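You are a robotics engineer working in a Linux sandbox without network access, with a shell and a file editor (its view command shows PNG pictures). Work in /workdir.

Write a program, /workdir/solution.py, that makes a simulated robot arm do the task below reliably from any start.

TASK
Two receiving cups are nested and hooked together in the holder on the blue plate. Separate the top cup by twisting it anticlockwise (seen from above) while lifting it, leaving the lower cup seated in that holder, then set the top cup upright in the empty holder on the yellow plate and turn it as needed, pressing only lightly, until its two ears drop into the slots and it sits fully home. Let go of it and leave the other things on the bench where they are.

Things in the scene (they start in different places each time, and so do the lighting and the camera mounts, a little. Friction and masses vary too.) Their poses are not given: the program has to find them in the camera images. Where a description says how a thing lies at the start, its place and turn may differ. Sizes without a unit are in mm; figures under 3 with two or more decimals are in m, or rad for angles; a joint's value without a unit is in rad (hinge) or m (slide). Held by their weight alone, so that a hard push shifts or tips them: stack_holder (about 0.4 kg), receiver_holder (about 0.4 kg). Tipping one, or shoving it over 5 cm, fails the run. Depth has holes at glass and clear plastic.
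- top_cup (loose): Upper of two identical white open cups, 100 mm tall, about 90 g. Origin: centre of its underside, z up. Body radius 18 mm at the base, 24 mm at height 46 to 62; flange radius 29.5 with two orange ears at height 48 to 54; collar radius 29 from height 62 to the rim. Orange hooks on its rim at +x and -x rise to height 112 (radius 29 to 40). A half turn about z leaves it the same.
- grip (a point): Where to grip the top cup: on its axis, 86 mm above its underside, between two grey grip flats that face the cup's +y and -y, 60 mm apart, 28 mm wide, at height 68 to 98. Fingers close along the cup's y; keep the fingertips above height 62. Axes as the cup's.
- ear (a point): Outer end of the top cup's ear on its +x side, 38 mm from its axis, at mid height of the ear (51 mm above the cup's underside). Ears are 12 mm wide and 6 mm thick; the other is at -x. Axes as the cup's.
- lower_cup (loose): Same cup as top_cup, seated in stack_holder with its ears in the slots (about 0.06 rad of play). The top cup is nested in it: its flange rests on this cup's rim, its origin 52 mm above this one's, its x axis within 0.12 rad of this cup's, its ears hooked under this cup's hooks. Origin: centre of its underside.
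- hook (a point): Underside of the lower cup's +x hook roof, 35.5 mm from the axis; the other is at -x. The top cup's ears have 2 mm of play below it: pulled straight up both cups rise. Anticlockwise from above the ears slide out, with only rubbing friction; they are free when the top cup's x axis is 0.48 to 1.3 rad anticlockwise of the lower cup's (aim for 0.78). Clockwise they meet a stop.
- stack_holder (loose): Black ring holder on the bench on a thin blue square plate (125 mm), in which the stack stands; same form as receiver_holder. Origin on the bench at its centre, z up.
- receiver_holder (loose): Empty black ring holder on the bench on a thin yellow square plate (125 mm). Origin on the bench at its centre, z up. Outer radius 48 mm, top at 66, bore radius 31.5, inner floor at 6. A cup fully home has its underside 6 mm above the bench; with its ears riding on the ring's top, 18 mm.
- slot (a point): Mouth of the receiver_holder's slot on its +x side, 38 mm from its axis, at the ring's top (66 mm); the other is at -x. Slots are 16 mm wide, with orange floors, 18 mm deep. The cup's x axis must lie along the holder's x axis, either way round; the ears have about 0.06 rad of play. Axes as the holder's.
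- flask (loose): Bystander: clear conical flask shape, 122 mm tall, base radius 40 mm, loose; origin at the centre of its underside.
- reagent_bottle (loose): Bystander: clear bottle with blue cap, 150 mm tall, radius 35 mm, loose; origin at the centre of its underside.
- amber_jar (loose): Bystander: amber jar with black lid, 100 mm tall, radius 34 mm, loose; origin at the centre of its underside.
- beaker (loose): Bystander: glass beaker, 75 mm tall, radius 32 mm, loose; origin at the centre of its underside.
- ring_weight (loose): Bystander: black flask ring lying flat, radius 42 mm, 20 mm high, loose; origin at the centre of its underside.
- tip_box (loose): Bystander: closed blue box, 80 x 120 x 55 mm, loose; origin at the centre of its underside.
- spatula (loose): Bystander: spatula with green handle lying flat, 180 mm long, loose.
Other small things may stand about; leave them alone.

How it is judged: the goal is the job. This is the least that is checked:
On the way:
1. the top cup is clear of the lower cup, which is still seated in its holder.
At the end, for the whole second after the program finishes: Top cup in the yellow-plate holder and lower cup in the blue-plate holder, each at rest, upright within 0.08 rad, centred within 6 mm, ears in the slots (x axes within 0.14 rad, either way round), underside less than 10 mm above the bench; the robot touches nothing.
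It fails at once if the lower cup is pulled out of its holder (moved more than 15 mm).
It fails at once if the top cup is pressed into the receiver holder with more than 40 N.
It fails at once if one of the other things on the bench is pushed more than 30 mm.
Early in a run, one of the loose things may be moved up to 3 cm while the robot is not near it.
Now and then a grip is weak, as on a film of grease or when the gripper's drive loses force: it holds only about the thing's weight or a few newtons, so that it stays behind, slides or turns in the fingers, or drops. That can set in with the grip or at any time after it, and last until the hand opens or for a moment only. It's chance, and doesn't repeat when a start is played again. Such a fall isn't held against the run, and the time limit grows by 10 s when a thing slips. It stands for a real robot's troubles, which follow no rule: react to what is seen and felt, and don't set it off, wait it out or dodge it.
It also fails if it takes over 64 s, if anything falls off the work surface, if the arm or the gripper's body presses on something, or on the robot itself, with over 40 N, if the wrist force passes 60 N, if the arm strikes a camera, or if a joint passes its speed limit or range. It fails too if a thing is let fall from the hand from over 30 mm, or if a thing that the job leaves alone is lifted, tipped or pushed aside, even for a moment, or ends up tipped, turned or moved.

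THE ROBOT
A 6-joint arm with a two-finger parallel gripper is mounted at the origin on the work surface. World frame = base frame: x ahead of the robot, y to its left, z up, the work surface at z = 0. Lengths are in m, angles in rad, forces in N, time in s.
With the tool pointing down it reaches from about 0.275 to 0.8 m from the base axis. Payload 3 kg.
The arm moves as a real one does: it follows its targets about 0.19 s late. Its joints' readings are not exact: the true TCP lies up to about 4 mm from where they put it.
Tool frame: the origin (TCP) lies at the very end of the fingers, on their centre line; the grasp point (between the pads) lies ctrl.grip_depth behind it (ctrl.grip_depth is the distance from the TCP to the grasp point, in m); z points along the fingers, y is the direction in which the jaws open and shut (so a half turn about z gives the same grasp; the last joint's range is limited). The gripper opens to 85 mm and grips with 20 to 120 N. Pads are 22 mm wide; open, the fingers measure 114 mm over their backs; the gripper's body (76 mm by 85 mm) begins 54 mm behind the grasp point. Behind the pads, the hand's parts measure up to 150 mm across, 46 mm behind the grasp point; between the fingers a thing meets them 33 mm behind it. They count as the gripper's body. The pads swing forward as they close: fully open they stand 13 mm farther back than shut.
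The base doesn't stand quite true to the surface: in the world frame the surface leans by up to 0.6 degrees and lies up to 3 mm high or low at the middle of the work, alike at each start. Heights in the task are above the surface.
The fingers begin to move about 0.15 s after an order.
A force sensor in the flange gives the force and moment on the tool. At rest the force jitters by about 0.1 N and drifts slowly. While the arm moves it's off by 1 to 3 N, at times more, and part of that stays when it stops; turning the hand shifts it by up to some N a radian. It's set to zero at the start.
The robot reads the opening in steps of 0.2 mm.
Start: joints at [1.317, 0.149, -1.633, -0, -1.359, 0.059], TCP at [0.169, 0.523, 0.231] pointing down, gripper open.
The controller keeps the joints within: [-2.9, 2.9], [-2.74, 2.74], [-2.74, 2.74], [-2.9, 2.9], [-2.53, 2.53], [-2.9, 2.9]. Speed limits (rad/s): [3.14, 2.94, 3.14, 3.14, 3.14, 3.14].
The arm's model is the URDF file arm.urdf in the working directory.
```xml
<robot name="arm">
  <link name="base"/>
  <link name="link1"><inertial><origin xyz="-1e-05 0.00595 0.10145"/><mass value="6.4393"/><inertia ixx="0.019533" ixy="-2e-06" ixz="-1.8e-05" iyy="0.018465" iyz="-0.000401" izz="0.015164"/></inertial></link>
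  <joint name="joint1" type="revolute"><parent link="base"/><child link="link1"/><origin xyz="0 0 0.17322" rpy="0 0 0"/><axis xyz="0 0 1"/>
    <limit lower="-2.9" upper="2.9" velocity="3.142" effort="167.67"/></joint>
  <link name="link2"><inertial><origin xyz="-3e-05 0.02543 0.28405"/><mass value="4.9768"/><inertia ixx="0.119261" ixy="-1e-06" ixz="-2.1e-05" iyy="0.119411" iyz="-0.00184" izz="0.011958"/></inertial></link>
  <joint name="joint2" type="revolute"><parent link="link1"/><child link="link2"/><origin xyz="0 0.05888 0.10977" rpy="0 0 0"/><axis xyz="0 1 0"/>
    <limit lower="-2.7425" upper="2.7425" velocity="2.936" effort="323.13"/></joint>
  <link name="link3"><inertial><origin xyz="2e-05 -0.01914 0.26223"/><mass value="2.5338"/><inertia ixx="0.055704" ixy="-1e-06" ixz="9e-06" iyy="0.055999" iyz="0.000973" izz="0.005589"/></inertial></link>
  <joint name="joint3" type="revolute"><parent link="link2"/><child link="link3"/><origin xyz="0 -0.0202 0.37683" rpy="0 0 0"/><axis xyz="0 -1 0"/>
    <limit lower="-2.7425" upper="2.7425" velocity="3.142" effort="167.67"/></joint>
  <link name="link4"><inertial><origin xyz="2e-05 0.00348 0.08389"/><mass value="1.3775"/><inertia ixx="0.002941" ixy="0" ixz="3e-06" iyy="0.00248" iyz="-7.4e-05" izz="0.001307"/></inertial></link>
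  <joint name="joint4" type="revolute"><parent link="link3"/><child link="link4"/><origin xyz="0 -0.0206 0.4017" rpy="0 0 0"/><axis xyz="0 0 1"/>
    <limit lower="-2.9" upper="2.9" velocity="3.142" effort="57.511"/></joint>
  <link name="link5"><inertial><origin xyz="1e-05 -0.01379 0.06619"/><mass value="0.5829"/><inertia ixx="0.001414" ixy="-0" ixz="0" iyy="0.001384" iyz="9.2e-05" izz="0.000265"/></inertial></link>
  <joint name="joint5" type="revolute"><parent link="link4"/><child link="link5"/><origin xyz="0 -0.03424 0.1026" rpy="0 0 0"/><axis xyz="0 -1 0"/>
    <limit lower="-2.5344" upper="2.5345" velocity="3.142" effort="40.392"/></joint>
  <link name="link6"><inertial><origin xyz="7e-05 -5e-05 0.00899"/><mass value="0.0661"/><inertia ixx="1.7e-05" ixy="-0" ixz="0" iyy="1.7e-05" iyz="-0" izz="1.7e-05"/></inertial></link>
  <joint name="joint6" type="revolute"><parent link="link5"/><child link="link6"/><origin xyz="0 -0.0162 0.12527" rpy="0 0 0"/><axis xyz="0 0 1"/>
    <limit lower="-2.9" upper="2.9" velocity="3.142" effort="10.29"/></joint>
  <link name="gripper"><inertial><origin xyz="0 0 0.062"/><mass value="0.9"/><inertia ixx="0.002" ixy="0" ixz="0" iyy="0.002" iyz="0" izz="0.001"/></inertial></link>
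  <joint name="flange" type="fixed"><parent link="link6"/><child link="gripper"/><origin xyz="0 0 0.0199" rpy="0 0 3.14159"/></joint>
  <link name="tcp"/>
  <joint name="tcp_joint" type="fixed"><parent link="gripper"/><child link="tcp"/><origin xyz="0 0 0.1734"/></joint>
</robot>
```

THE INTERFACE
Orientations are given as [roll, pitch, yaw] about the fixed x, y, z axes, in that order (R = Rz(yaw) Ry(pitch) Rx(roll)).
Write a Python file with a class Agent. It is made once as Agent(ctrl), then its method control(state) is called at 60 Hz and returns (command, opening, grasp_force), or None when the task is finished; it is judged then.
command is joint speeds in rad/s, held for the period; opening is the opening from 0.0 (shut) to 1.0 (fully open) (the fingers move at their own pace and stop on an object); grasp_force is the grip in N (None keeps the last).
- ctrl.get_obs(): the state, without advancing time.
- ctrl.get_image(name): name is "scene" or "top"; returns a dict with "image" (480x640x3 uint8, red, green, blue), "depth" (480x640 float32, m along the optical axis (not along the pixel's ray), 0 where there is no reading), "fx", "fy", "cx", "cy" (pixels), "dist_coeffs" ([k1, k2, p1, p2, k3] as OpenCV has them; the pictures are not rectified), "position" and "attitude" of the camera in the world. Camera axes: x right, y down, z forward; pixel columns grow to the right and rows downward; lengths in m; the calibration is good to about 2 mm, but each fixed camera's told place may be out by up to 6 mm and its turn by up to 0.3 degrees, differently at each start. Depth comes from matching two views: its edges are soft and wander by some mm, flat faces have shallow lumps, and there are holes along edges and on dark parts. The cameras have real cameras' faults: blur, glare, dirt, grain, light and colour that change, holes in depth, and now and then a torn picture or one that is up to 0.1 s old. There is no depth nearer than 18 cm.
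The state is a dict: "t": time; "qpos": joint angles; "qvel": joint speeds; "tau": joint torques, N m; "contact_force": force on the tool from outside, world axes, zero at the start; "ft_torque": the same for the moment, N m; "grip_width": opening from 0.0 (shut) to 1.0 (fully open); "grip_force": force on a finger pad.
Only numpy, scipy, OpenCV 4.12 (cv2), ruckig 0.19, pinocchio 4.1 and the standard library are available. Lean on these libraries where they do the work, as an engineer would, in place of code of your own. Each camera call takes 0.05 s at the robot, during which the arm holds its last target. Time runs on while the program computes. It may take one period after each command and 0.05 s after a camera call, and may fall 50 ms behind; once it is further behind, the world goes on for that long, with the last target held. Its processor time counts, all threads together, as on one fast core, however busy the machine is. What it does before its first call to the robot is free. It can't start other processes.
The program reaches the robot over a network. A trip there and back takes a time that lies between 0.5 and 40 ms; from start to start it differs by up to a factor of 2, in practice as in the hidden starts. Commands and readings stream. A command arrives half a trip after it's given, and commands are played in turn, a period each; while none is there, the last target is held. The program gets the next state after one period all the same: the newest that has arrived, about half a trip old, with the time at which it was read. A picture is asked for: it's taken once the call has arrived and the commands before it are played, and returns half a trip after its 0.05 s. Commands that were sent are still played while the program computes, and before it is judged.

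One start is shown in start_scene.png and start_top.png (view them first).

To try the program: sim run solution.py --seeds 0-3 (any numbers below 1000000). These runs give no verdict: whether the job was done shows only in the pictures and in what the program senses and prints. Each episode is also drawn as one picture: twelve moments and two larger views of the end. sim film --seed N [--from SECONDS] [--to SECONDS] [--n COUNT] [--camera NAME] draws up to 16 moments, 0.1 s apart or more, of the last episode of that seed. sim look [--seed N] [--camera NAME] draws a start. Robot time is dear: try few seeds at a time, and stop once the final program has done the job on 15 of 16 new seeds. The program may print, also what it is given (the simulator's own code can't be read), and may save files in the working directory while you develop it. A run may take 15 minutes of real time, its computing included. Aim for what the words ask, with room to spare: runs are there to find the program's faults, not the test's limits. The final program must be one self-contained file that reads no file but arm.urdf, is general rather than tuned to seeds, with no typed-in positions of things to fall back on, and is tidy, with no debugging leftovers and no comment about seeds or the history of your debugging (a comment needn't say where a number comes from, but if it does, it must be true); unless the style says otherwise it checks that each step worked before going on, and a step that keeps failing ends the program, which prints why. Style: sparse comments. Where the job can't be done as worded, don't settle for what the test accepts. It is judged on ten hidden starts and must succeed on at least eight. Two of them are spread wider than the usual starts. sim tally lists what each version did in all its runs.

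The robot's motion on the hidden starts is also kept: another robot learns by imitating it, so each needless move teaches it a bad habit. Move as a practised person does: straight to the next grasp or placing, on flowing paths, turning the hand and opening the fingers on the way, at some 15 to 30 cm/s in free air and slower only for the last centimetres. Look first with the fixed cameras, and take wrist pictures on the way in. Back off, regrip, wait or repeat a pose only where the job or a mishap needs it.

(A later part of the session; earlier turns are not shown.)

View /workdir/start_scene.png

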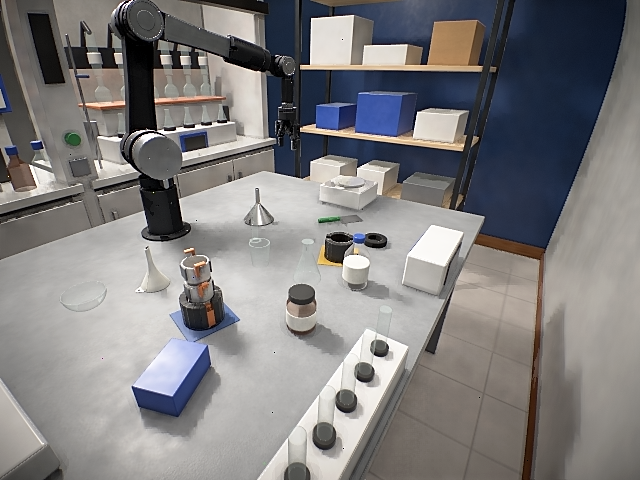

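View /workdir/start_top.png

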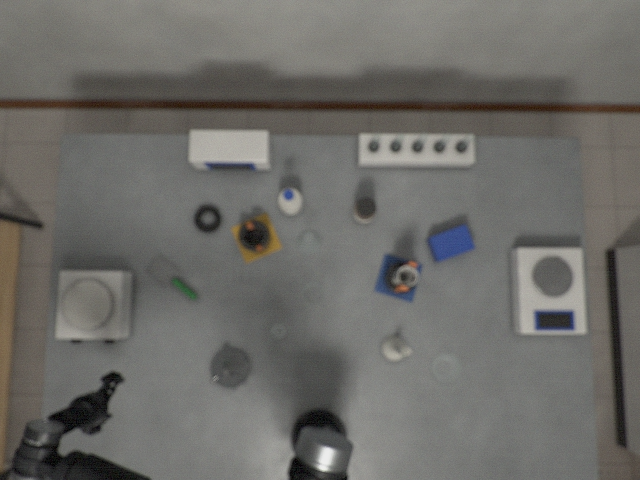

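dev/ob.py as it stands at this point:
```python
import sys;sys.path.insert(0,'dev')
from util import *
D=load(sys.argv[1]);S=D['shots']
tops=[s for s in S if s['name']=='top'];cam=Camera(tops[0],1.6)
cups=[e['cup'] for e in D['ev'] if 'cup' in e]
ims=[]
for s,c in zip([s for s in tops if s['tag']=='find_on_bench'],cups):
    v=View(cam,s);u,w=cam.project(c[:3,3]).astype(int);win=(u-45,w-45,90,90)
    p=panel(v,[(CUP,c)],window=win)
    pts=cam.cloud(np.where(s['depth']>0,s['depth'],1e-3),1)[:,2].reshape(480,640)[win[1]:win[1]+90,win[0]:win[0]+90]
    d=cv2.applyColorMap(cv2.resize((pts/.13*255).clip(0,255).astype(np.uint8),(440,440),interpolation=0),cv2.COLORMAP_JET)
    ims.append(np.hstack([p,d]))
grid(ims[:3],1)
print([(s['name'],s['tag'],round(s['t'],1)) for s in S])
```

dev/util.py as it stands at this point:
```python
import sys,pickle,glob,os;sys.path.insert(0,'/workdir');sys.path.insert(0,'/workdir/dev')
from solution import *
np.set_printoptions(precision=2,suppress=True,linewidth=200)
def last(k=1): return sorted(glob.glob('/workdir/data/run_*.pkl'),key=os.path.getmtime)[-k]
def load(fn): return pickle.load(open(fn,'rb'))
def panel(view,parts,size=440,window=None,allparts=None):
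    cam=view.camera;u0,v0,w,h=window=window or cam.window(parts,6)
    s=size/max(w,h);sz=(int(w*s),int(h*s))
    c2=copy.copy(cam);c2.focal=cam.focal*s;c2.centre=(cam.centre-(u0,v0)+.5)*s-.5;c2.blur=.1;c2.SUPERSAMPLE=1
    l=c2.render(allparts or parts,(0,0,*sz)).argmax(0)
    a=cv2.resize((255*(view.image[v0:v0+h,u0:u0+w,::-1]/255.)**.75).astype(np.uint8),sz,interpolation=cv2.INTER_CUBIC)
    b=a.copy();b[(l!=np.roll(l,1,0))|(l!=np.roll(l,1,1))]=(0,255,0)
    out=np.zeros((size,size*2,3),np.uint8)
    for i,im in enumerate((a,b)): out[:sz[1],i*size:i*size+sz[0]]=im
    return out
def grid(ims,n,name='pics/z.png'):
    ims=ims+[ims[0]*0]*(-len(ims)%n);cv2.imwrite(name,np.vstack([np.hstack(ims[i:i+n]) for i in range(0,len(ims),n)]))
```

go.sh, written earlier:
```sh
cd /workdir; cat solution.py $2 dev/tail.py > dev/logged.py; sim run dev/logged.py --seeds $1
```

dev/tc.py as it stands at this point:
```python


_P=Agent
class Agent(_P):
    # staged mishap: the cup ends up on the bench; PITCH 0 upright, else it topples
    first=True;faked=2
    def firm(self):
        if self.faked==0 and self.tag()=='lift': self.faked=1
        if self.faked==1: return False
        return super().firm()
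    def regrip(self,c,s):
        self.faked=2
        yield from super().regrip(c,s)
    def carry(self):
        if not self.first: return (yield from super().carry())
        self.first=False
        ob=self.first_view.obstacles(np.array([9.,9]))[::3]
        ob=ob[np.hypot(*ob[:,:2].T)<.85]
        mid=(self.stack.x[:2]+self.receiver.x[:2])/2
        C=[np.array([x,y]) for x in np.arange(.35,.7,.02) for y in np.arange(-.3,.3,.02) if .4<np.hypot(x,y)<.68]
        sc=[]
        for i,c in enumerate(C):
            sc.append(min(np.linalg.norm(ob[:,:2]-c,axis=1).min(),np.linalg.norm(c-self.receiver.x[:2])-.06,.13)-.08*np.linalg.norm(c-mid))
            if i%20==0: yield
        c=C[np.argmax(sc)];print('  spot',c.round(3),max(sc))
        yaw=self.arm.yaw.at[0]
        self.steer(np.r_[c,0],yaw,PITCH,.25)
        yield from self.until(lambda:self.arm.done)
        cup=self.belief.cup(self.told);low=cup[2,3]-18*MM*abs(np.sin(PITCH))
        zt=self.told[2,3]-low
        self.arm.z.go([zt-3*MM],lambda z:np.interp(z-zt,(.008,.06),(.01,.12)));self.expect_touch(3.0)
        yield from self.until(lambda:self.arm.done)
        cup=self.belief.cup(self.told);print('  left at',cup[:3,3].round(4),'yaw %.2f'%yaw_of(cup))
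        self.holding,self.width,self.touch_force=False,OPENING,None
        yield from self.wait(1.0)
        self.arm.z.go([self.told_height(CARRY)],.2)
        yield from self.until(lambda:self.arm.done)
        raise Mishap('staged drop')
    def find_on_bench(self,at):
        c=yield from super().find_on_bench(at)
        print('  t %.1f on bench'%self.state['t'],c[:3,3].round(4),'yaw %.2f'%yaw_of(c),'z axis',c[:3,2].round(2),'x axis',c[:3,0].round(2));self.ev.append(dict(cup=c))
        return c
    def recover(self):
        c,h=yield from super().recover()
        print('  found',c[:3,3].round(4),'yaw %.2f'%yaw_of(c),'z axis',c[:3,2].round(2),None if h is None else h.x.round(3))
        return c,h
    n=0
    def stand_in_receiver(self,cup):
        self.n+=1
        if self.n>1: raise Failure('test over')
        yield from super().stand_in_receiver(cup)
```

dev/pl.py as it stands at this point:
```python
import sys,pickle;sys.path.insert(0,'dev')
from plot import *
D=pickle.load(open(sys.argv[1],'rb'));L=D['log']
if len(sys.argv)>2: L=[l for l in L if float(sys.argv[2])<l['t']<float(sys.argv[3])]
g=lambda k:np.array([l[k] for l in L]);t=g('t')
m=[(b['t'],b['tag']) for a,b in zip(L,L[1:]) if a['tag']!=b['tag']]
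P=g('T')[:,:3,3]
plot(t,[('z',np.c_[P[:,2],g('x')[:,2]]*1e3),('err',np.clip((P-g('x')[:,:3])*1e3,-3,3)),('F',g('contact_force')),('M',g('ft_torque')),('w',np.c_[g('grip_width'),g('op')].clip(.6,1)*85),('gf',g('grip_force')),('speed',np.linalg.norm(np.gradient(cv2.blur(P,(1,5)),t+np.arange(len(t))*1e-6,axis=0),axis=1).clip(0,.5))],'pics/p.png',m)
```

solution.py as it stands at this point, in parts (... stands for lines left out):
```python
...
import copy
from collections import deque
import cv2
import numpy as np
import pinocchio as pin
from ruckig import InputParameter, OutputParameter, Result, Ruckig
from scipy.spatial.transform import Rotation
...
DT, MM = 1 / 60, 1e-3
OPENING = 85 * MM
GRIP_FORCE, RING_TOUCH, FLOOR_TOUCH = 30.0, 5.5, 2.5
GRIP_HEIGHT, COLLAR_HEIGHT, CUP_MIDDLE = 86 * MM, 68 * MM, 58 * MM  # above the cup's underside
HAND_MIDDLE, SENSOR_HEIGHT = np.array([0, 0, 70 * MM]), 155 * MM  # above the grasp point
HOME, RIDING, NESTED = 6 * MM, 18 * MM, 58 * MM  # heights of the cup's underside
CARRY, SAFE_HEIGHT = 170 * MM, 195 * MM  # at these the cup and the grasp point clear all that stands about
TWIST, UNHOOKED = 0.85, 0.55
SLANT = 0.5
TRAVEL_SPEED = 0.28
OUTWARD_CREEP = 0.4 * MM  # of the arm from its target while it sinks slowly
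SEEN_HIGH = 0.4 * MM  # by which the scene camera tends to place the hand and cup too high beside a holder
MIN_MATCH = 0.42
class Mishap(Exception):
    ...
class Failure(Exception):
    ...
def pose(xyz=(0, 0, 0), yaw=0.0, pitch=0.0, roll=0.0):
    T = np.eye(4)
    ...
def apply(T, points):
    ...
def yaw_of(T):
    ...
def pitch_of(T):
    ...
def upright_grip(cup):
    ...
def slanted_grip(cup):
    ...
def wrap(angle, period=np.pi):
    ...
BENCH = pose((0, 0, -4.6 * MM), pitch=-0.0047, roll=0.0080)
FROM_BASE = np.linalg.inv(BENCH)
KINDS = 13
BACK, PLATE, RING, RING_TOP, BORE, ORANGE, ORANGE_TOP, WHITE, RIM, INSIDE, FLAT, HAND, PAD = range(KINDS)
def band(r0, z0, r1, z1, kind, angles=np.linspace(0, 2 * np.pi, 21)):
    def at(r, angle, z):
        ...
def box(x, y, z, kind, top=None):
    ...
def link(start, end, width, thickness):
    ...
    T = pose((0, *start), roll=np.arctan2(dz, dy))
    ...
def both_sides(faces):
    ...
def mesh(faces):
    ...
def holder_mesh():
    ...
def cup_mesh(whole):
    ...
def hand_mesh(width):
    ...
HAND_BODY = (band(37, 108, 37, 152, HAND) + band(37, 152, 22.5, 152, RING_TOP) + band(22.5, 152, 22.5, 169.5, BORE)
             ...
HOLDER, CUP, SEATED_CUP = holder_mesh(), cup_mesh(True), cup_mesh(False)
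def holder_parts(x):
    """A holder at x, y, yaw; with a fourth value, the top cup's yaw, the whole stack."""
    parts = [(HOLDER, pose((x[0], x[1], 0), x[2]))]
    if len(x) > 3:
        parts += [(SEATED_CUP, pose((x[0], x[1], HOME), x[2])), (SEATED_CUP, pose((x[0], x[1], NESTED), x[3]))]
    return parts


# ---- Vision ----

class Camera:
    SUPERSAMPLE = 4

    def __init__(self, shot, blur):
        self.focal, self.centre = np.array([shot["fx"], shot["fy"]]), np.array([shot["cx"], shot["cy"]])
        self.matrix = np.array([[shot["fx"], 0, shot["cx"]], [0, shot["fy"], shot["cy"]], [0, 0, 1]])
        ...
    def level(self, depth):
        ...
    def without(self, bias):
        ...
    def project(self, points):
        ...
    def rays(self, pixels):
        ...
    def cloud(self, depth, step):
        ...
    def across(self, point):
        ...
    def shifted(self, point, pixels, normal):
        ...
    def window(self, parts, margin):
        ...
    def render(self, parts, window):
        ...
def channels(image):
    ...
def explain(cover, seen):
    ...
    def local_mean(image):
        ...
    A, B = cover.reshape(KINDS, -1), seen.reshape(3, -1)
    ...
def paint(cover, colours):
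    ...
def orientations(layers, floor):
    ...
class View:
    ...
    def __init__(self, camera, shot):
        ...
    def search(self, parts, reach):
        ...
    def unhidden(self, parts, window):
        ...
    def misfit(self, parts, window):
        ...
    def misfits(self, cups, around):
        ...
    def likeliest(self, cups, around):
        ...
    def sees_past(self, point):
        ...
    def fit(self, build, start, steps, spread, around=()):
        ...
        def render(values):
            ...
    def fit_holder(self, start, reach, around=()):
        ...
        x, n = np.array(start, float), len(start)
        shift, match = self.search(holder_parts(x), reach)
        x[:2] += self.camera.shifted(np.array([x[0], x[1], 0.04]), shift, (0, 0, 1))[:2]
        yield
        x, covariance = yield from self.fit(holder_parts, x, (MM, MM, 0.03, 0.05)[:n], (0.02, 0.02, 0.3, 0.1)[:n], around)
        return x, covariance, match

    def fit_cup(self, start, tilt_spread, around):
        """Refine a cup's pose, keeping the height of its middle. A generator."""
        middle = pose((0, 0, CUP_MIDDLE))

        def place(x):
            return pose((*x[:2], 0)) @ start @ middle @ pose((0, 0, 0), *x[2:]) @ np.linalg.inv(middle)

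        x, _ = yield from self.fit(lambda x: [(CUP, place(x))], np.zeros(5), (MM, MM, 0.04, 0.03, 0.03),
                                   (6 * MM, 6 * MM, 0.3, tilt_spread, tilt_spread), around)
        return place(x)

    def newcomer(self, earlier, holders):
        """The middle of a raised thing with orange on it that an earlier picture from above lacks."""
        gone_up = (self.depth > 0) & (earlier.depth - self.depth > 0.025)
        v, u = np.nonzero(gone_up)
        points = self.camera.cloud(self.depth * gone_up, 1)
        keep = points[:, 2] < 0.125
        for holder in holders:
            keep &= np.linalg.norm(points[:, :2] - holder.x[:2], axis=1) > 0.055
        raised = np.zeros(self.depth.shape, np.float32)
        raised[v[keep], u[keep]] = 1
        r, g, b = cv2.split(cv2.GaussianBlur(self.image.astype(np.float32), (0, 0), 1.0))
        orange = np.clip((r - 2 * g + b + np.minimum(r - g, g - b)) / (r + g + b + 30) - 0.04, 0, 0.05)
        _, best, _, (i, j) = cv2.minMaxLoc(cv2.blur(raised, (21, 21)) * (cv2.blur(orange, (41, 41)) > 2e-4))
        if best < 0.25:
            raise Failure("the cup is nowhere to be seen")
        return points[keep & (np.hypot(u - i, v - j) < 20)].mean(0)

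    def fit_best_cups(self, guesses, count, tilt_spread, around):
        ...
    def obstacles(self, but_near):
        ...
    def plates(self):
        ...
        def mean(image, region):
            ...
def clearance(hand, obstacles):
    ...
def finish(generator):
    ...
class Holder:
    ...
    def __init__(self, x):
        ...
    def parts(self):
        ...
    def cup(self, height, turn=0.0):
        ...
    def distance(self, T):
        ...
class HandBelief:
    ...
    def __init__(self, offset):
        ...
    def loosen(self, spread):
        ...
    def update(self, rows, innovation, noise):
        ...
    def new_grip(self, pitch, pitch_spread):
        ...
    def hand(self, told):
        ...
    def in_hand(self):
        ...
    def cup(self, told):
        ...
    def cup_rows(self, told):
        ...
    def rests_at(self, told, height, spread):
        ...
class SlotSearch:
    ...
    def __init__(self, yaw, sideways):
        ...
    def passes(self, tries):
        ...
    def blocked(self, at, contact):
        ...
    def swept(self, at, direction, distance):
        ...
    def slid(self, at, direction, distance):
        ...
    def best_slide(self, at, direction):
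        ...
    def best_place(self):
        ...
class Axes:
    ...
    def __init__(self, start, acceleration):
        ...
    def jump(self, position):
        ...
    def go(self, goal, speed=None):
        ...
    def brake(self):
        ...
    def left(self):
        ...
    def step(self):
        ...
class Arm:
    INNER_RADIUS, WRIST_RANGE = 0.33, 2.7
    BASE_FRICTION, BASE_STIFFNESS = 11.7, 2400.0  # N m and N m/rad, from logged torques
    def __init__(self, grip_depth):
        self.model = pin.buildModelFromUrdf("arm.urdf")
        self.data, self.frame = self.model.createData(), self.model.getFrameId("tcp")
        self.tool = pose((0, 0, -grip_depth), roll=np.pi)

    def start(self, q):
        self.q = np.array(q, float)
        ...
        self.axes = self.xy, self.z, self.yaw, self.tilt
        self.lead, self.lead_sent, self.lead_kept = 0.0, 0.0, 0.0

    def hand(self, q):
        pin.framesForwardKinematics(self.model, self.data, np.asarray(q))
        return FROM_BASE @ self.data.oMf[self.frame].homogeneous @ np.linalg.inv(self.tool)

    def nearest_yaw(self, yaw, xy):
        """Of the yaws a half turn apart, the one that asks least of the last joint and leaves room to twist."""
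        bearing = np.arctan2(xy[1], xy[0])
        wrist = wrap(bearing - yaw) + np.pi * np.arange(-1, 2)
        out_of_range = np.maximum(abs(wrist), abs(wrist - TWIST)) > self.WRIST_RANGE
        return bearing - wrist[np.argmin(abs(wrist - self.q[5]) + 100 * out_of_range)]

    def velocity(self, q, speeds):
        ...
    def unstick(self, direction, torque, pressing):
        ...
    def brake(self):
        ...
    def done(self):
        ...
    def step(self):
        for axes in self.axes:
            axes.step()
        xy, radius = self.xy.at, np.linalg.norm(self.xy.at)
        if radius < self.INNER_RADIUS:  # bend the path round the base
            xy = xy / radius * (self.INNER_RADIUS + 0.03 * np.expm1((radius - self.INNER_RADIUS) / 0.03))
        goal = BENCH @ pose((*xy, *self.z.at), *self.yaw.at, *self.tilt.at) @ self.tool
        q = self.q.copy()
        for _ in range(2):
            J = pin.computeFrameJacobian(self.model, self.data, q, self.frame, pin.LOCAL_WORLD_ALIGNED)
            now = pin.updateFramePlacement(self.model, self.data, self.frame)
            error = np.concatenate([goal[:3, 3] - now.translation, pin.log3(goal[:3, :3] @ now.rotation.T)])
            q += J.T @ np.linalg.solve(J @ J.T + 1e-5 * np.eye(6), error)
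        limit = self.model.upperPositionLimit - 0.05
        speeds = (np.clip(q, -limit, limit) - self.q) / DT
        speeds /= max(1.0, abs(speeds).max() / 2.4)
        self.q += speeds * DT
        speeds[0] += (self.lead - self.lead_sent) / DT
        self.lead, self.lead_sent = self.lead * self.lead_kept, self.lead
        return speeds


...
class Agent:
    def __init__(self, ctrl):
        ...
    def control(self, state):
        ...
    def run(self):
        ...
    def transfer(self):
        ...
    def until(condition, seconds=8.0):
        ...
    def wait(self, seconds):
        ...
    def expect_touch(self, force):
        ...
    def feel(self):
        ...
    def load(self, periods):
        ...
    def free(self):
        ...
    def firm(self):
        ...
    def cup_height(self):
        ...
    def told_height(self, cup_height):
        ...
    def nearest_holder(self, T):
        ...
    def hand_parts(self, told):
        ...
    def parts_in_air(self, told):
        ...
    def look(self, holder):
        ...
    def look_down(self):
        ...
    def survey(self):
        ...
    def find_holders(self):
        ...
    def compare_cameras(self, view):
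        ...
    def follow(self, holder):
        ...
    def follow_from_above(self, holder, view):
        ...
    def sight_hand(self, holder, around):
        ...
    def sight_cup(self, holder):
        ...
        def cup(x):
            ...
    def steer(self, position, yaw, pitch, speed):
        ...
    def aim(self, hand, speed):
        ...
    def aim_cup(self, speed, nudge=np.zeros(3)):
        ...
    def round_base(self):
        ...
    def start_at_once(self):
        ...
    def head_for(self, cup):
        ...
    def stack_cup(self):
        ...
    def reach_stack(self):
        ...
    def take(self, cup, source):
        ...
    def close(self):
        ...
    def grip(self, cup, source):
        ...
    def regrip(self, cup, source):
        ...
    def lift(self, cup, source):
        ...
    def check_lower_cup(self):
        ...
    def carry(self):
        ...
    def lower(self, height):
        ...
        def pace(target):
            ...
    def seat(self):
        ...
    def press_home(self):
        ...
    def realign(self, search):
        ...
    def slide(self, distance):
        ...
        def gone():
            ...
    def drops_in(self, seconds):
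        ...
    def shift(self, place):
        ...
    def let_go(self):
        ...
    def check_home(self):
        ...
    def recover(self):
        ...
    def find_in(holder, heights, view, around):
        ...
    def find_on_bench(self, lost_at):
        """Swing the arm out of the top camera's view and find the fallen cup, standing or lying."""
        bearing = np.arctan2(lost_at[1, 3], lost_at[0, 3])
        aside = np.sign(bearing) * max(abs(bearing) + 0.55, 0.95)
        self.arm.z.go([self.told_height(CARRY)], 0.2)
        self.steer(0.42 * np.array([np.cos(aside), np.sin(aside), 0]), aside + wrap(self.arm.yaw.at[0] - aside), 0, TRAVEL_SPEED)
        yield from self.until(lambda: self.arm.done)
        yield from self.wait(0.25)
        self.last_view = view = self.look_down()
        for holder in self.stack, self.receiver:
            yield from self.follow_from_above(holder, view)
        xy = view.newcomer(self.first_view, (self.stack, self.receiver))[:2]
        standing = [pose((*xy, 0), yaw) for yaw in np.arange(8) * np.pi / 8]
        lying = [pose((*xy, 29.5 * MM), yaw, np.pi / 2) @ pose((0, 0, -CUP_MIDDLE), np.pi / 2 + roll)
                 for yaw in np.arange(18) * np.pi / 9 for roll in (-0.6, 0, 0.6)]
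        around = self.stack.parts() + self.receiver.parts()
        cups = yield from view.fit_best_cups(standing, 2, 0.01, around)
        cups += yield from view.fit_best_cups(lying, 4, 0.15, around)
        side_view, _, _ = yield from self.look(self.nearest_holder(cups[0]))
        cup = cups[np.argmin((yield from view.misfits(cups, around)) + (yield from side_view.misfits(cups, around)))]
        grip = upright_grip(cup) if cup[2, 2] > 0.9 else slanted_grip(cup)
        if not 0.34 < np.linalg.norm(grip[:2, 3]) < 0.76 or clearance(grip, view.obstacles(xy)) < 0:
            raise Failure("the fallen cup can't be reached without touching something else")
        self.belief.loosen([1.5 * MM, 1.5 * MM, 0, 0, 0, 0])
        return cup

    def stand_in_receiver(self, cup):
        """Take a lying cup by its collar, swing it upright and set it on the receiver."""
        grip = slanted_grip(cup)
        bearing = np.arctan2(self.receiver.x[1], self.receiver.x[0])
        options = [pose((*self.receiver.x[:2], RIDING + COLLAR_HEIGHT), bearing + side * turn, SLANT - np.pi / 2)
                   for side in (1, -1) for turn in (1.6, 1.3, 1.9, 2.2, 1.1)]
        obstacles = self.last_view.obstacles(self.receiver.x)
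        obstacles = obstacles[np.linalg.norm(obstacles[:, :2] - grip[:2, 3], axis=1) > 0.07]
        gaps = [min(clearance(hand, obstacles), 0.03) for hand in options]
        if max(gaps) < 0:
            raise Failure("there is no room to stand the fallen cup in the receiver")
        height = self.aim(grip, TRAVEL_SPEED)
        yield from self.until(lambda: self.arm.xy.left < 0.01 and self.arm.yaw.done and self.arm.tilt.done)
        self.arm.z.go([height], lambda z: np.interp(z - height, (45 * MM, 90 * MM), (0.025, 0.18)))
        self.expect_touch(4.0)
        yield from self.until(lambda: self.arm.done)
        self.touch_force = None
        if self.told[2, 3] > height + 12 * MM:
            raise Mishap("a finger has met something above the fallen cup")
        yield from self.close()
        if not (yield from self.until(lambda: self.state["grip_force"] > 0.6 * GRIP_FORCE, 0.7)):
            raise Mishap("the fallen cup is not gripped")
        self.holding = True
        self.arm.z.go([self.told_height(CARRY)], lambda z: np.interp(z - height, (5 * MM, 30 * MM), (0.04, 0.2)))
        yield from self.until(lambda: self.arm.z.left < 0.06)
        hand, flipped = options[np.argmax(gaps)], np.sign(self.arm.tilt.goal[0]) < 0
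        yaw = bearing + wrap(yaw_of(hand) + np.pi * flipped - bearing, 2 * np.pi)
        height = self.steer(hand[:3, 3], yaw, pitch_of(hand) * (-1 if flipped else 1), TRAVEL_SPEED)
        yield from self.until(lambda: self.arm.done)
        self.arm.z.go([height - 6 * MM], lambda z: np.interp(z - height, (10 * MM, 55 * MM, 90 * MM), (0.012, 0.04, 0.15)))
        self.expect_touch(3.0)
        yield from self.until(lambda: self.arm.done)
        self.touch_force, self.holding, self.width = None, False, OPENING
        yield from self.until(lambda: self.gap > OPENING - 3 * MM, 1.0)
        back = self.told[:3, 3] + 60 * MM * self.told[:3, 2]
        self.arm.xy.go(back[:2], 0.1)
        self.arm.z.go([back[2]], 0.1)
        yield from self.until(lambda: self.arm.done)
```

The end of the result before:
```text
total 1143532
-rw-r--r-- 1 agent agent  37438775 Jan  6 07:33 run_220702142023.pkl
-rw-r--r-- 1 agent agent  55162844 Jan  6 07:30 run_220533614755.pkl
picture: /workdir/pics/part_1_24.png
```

```bash
cd /workdir && python3 - <<'E'
s=open('solution.py').read()
s=s.replace("""        self.tool = pose((0, 0, -grip_depth), roll=np.pi)
""","""        self.tool = pose((0, 0, -grip_depth), roll=np.pi)
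        self.lowest, self.highest = self.model.lowerPositionLimit + 0.05, self.model.upperPositionLimit - 0.05
        self.highest[2] = -0.25  # the elbow stays up
""")
s=s.replace("""        limit = self.model.upperPositionLimit - 0.05
        speeds = (np.clip(q, -limit, limit) - self.q) / DT""","""        speeds = (np.clip(q, self.lowest, self.highest) - self.q) / DT""")
s=s.replace("""    def nearest_yaw(self, yaw, xy):""","""    def reaches(self, hand):
        shoulder, wrist = (0, 0, 0.283), apply(hand, np.array([0, 0, 0.3]))
        return np.linalg.norm(hand[:2, 3]) > self.INNER_RADIUS and 0.3 < np.linalg.norm(wrist - shoulder) < 0.86

    def nearest_yaw(self, yaw, xy):""")
s=s.replace("if not 0.34 < np.linalg.norm(grip[:2, 3]) < 0.76 or clearance(","if not self.arm.reaches(grip) or clearance(")
s=s.replace("gaps = [min(clearance(hand, obstacles), 0.03) for hand in options]","gaps = [min(clearance(hand, obstacles), 0.03) if self.arm.reaches(hand) else -1 for hand in options]")
open('solution.py','w').write(s)
s=open('dev/tc.py').read()
s=s.replace("""        self.steer(np.r_[c,0],yaw,PITCH,.25)""","""        yaw=np.arctan2(c[1],c[0])+TURN;yaw=self.arm.yaw.at[0]+wrap(yaw-self.arm.yaw.at[0]) if PITCH else self.arm.yaw.at[0]
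        self.steer(np.r_[c,0],yaw,PITCH*np.sign(np.cos(yaw-np.arctan2(c[1],c[0])-TURN)),.25)""")
s=s.replace("self.ev.append(dict(cup=c))","self.ev.append(dict(cup=c));self.save();print(self.fn)")
open('dev/tc.py','w').write(s)
E
(cat dev/tc.py; echo "PITCH=0.0;TURN=0") > dev/tc0.py; (cat dev/tc.py; echo "PITCH=0.85;TURN=2.4") > dev/tc1.py
export OMP_NUM_THREADS=1 OPENBLAS_NUM_THREADS=1
bash dev/go.sh 24 dev/tc1.py
```

```text
seed 24: ran (36.75 s, 0.33 s of it while the program computed)
  peaks (forces smoothed over 0.04 s; joint_speed as a share of its limit): {'wrist_N': 15.51, 'joint_speed': 0.75}
  printed:
    The grip has gone slack; gripping again.
      spot [0.63 0.22] 0.11445219564469142
      left at [0.6914 0.194  0.0145] yaw -0.41
    At 15.6 s: staged drop.
      t 21.5 on bench [0.6787 0.1976 0.0248] yaw 2.60 z axis [-0.75  0.65  0.08] x axis [-0.62 -0.66 -0.42]
    /workdir/data/run_220959095654.pkl
    At 27.7 s: the cup has slipped from the fingers.
      t 35.3 on bench [0.6488 0.1537 0.0255] yaw -1.71 z axis [0.06 1.   0.07] x axis [-0.78  0.    0.62]
    /workdir/data/run_220959095654.pkl
    Stopped: test over.
      /workdir/data/run_220959095654.pkl stack [ 0.578 -0.106  0.031  0.026] recv [ 0.431  0.254 -0.574] bias [1.5 0.6] [0.4 2.7] match 0.82 0.91 cpu>16ms 8
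seed 24 drawn, picture: /workdir/pics/film_55_24.png
1 run
```

```bash
cd /workdir && export OMP_NUM_THREADS=1 OPENBLAS_NUM_THREADS=1; sed -i "s/np.c_\[g('grip_width'),g('op')\].clip(.6,1)/np.c_[g('grip_width'),g('op')].clip(.55,1)/" dev/pl.py; python3 dev/pl.py data/run_220959095654.pkl 22 30; python3 dev/ob.py data/run_220959095654.pkl;  sim film --seed 24 --from 25.5 --to 28.5 --n 4
```

View /workdir/pics/p.png

View /workdir/pics/z.png

```text
[('top', '', 0.0), ('scene', '', 0.0), ('scene', 'reach_stack', 2.8), ('scene', 'take', 3.7), ('top', 'close', 4.9), ('scene', 'grip', 5.0), ('top', 'close', 6.7), ('scene', 'lift', 7.5), ('scene', 'recover', 15.9), ('top', 'find_on_bench', 18.2), ('scene', 'fit_cup', 21.3), ('scene', 'recover', 29.2), ('top', 'find_on_bench', 31.9), ('scene', 'fit_cup', 35.0)]
picture: /workdir/pics/part_2_24.png
```

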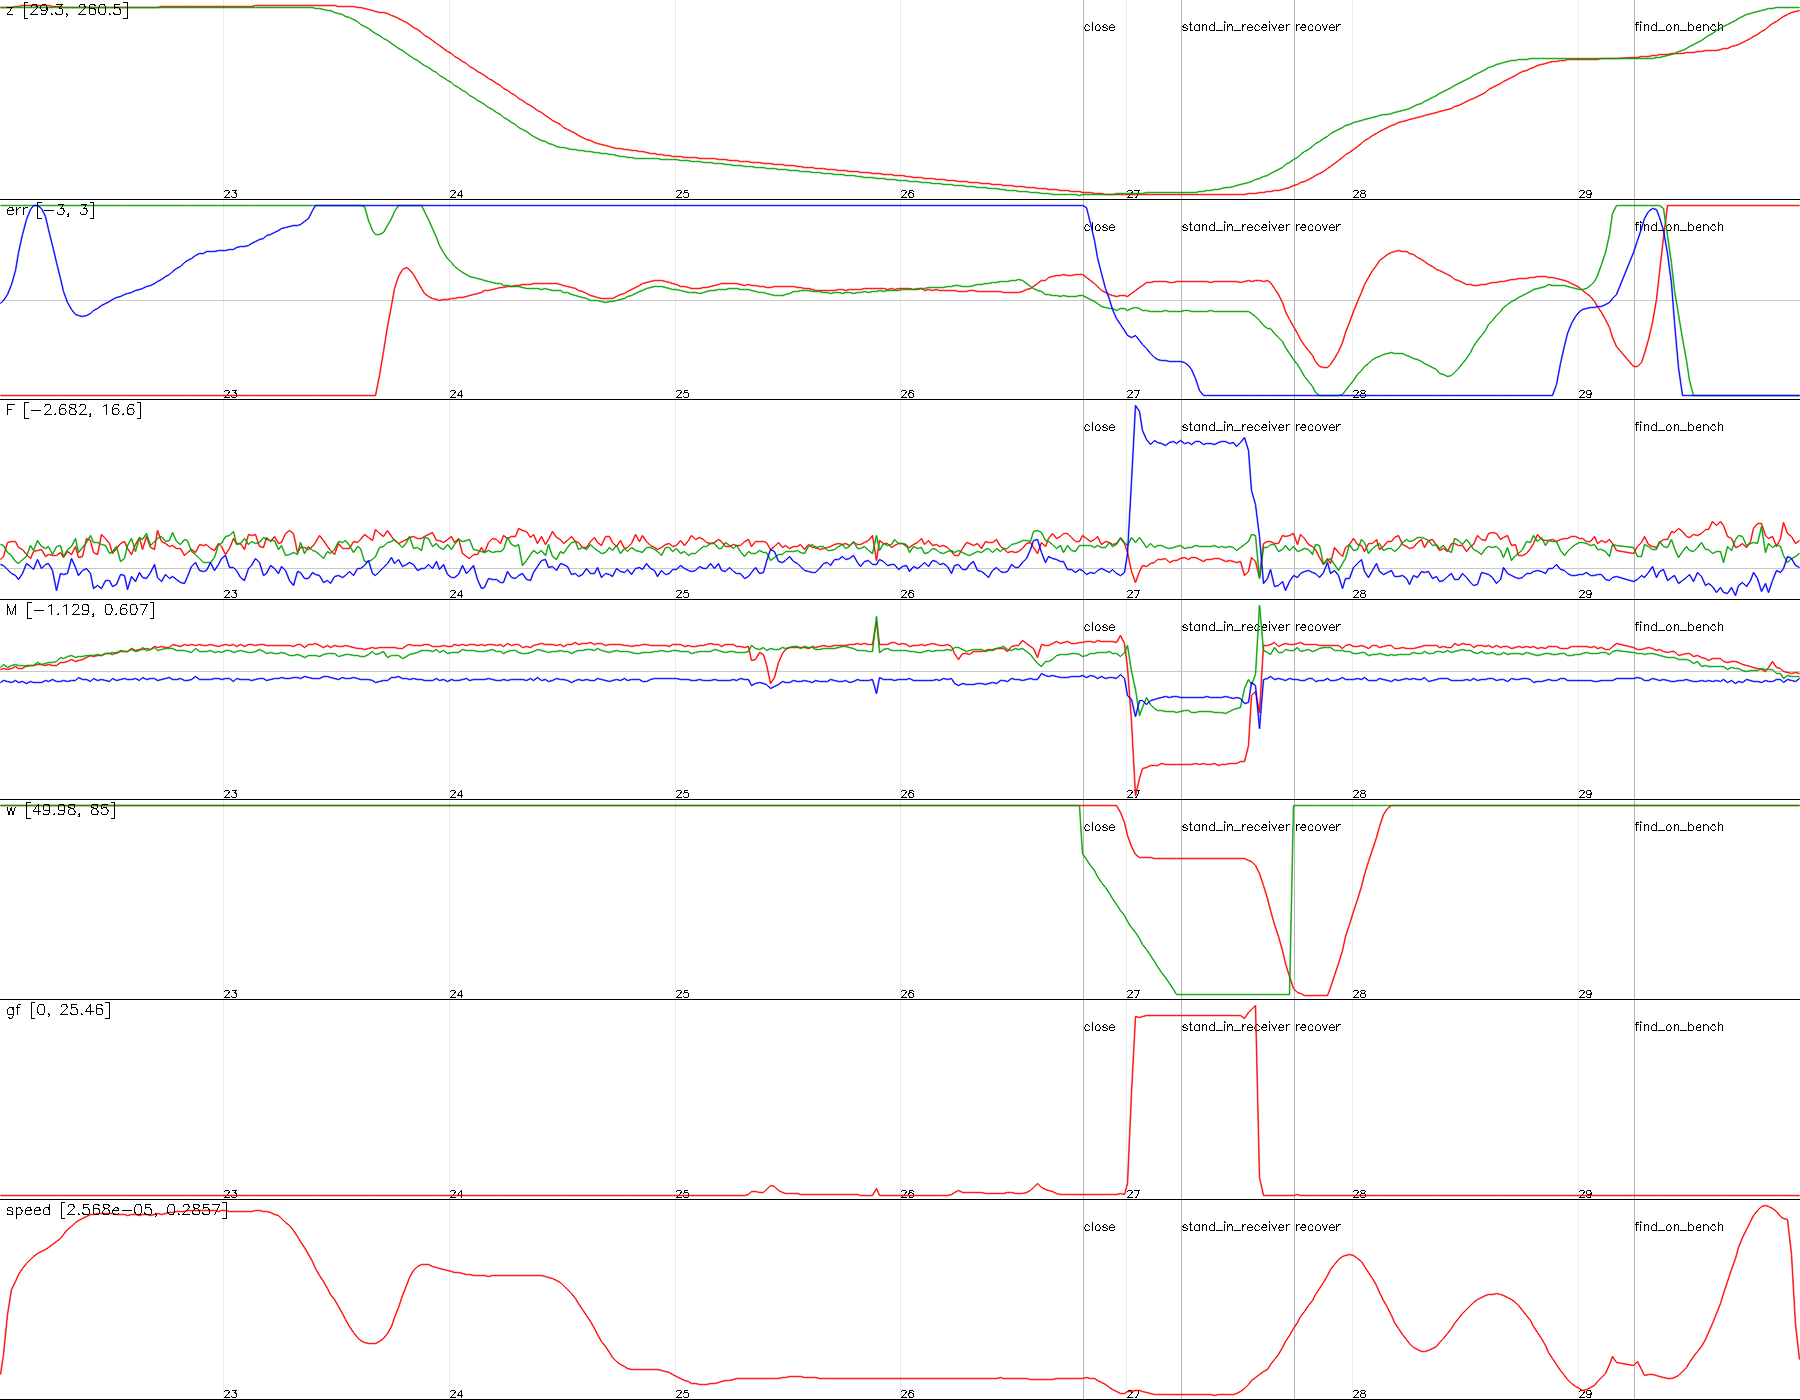

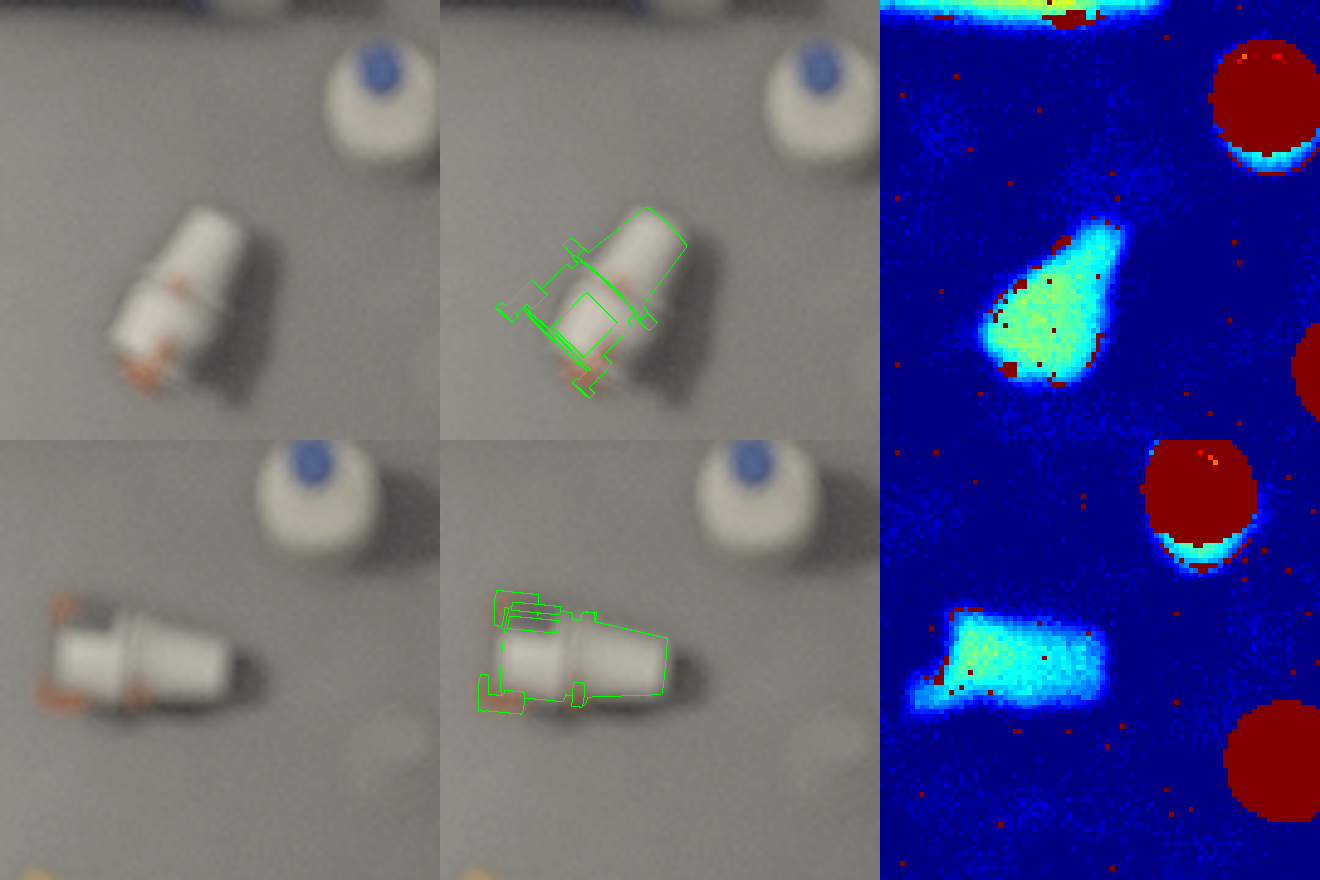

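```bash
cd /workdir && python3 - <<'E'
s=open('solution.py').read()
old=s[s.index("    def fit_cup(self, start, tilt_spread, around):"):s.index("    def newcomer(self")]
new='''    def fit_cup(self, start, tilt_spread, around):
        """Refine a cup's pose, keeping the height of its lowest point. A generator."""
        middle, floor = pose((0, 0, CUP_MIDDLE)), lowest_point(start)

        def place(x):
            cup = start @ middle @ pose((0, 0, 0), *x[2:]) @ np.linalg.inv(middle)
            return pose((*x[:2], floor - lowest_point(cup))) @ cup

        x, _ = yield from self.fit(lambda x: [(CUP, place(x))], np.zeros(5), (MM, MM, 0.04, 0.03, 0.03),
                                   (6 * MM, 6 * MM, 0.3, tilt_spread, tilt_spread), around)
        return place(x)

'''
s=s.replace(old,new)
s=s.replace('''"""The middle of a raised thing with orange on it that an earlier picture from above lacks."""''','''"""Points on a raised thing with orange on it that an earlier picture from above lacks."""''')
s=s.replace("return points[keep & (np.hypot(u - i, v - j) < 20)].mean(0)","return points[keep & (np.hypot(u - i, v - j) < 28)]")
s=s.replace('''# ---- Vision ----
''','''def lowest_point(cup):
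    return apply(cup, CUP[0])[..., 2].min()


def poses_on_bench(points):
    """Rough standing and lying poses of a cup that covers some points."""
    middle = points[:, :2].mean(0)
    dx, dy = np.linalg.eigh(np.cov(points[:, :2].T))[1][:, 1]
    turns = np.arange(8) * np.pi / 8
    lying = [pose((*middle, 0), np.arctan2(dy, dx) + way, np.pi / 2 - lean) @ pose((0, 0, -CUP_MIDDLE), turn)
             for way in (0, np.pi) for lean in (0, 0.25) for turn in turns]
    return [pose((*middle, 0), turn) for turn in turns], [pose((0, 0, -lowest_point(cup))) @ cup for cup in lying]


# ---- Vision ----
''')
old=s[s.index("        xy = view.newcomer("):s.index("        around = self.stack.parts() + self.receiver.parts()\n")]
s=s.replace(old,"        standing, lying = poses_on_bench(view.newcomer(self.first_view, (self.stack, self.receiver)))\n")
s=s.replace("view.fit_best_cups(lying, 4, 0.15, around)","view.fit_best_cups(lying, 5, 0.08, around)").replace("view.obstacles(xy)","view.obstacles(apply(cup, np.array([0, 0, CUP_MIDDLE])))")
open('solution.py','w').write(s)
E
cat > dev/ob2.py <<'E'
import sys;sys.path.insert(0,'dev')
from util import *
ims=[]
for fn,idx in (('data/run_220702142023.pkl',[0]),('data/run_220959095654.pkl',[0,1])):
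    D=load(fn);S=D['shots']
    tops=[i for i,s in enumerate(S) if s['name']=='top' and s['tag']=='find_on_bench'];cam=Camera(S[0],1.6);sc=Camera(S[1],.68).without(np.array([.4e-3,2.7e-3]))
    H=Holder(np.array([.579,-.106,.1,.03])),Holder(np.array([.431,.254,-.574]))
    for k in idx:
        i=tops[k];v=View(cam,S[i]);sv=View(sc,S[i+1])
        st,ly=poses_on_bench(v.newcomer(View(cam,S[0]),H));ar=H[0].parts()+H[1].parts()
        cups=finish(v.fit_best_cups(st,2,.01,ar))+finish(v.fit_best_cups(ly,5,.08,ar))
        a,b=finish(v.misfits(cups,ar)),finish(sv.misfits(cups,ar));print(a-a.min(),b-b.min())
        for c in cups: print('  ',(apply(c,np.array([0,0,.068]))*1e3).round(1),c[:3,2],c[:3,0])
        c=cups[np.argmin(a+b)]
        ims.append(np.hstack([panel(v,[(CUP,c)],400),panel(sv,[(CUP,c)],400)]))
grid(ims,1)
E
export OMP_NUM_THREADS=1 OPENBLAS_NUM_THREADS=1; python3 dev/ob2.py
```

View /workdir/pics/z.png

```text
[518.82   0.   813.52 844.47 779.76 717.02 629.46] [428.49   0.   760.67 818.71 817.37 815.18 803.23]
   [630.8 219.8  68.2] [-0.01 -0.    1.  ] [0.99 0.12 0.01]
   [632.7 221.7  68.4] [-0.01 -0.02  1.  ] [0.64 0.77 0.02]
   [656.8 245.4  41.2] [0.75 0.61 0.25] [-0.43  0.16  0.89]
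   [636.5 226.9  35.2] [-0.7  -0.66  0.26] [ 0.69 -0.72  0.03]
   [663.3 240.4  35.5] [0.72 0.64 0.27] [-0.67  0.55  0.5 ]
   [659.5 247.7  34.8] [0.73 0.63 0.26] [-0.65  0.76 -0.  ]
   [664.4 246.1  31.7] [0.81 0.59 0.05] [-0.58  0.8  -0.16]
[764.52 758.38 431.   295.01 391.58 246.59   0.  ] [500.32 530.57 174.81 163.52 344.7  218.43   0.  ]
   [605.8 224.4  68.2] [-0.   -0.01  1.  ] [ 0.99 -0.13  0.  ]
   [604.4 222.4  68.3] [-0.   -0.02  1.  ] [-0.96  0.27  0.  ]
   [617.3 235.1  40.5] [-0.85  0.51  0.15] [-0.04 -0.34  0.94]
   [613.7 231.2  41.4] [-0.89  0.43  0.18] [-0.13  0.15 -0.98]
   [617.9 230.9  38.3] [-0.89  0.46 -0.02] [-0.26 -0.47  0.84]
   [619.  231.3  41. ] [-0.86  0.51 -0.  ] [-0.11 -0.18  0.98]
   [617.2 227.6  39.6] [-0.9   0.43  0.03] [-0.    0.05 -1.  ]
[773.38 919.69 119.09   0.   462.34 402.08 381.58] [442.9  562.67 257.8    0.   528.17 332.89 472.45]
   [640.9 220.4  68.2] [-0.    0.01  1.  ] [ 0.68  0.73 -0.01]
   [637.4 224.7  68.4] [-0.02  0.01  1.  ] [-0.69  0.73 -0.02]
   [651.4 224.   33.5] [0.03 0.98 0.2 ] [-0.74 -0.12  0.66]
   [652.3 221.5  31.6] [0.03 1.   0.07] [-0.73 -0.02  0.68]
   [637.5 219.7  41.8] [-0.17  0.99 -0.02] [ 0.14  0.01 -0.99]
   [645.7 223.5  38.8] [-0.04  0.98  0.17] [-0.49 -0.17  0.85]
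   [644.6 220.2  39.3] [-0.04  1.   -0.  ] [-0.44 -0.02  0.9 ]
```

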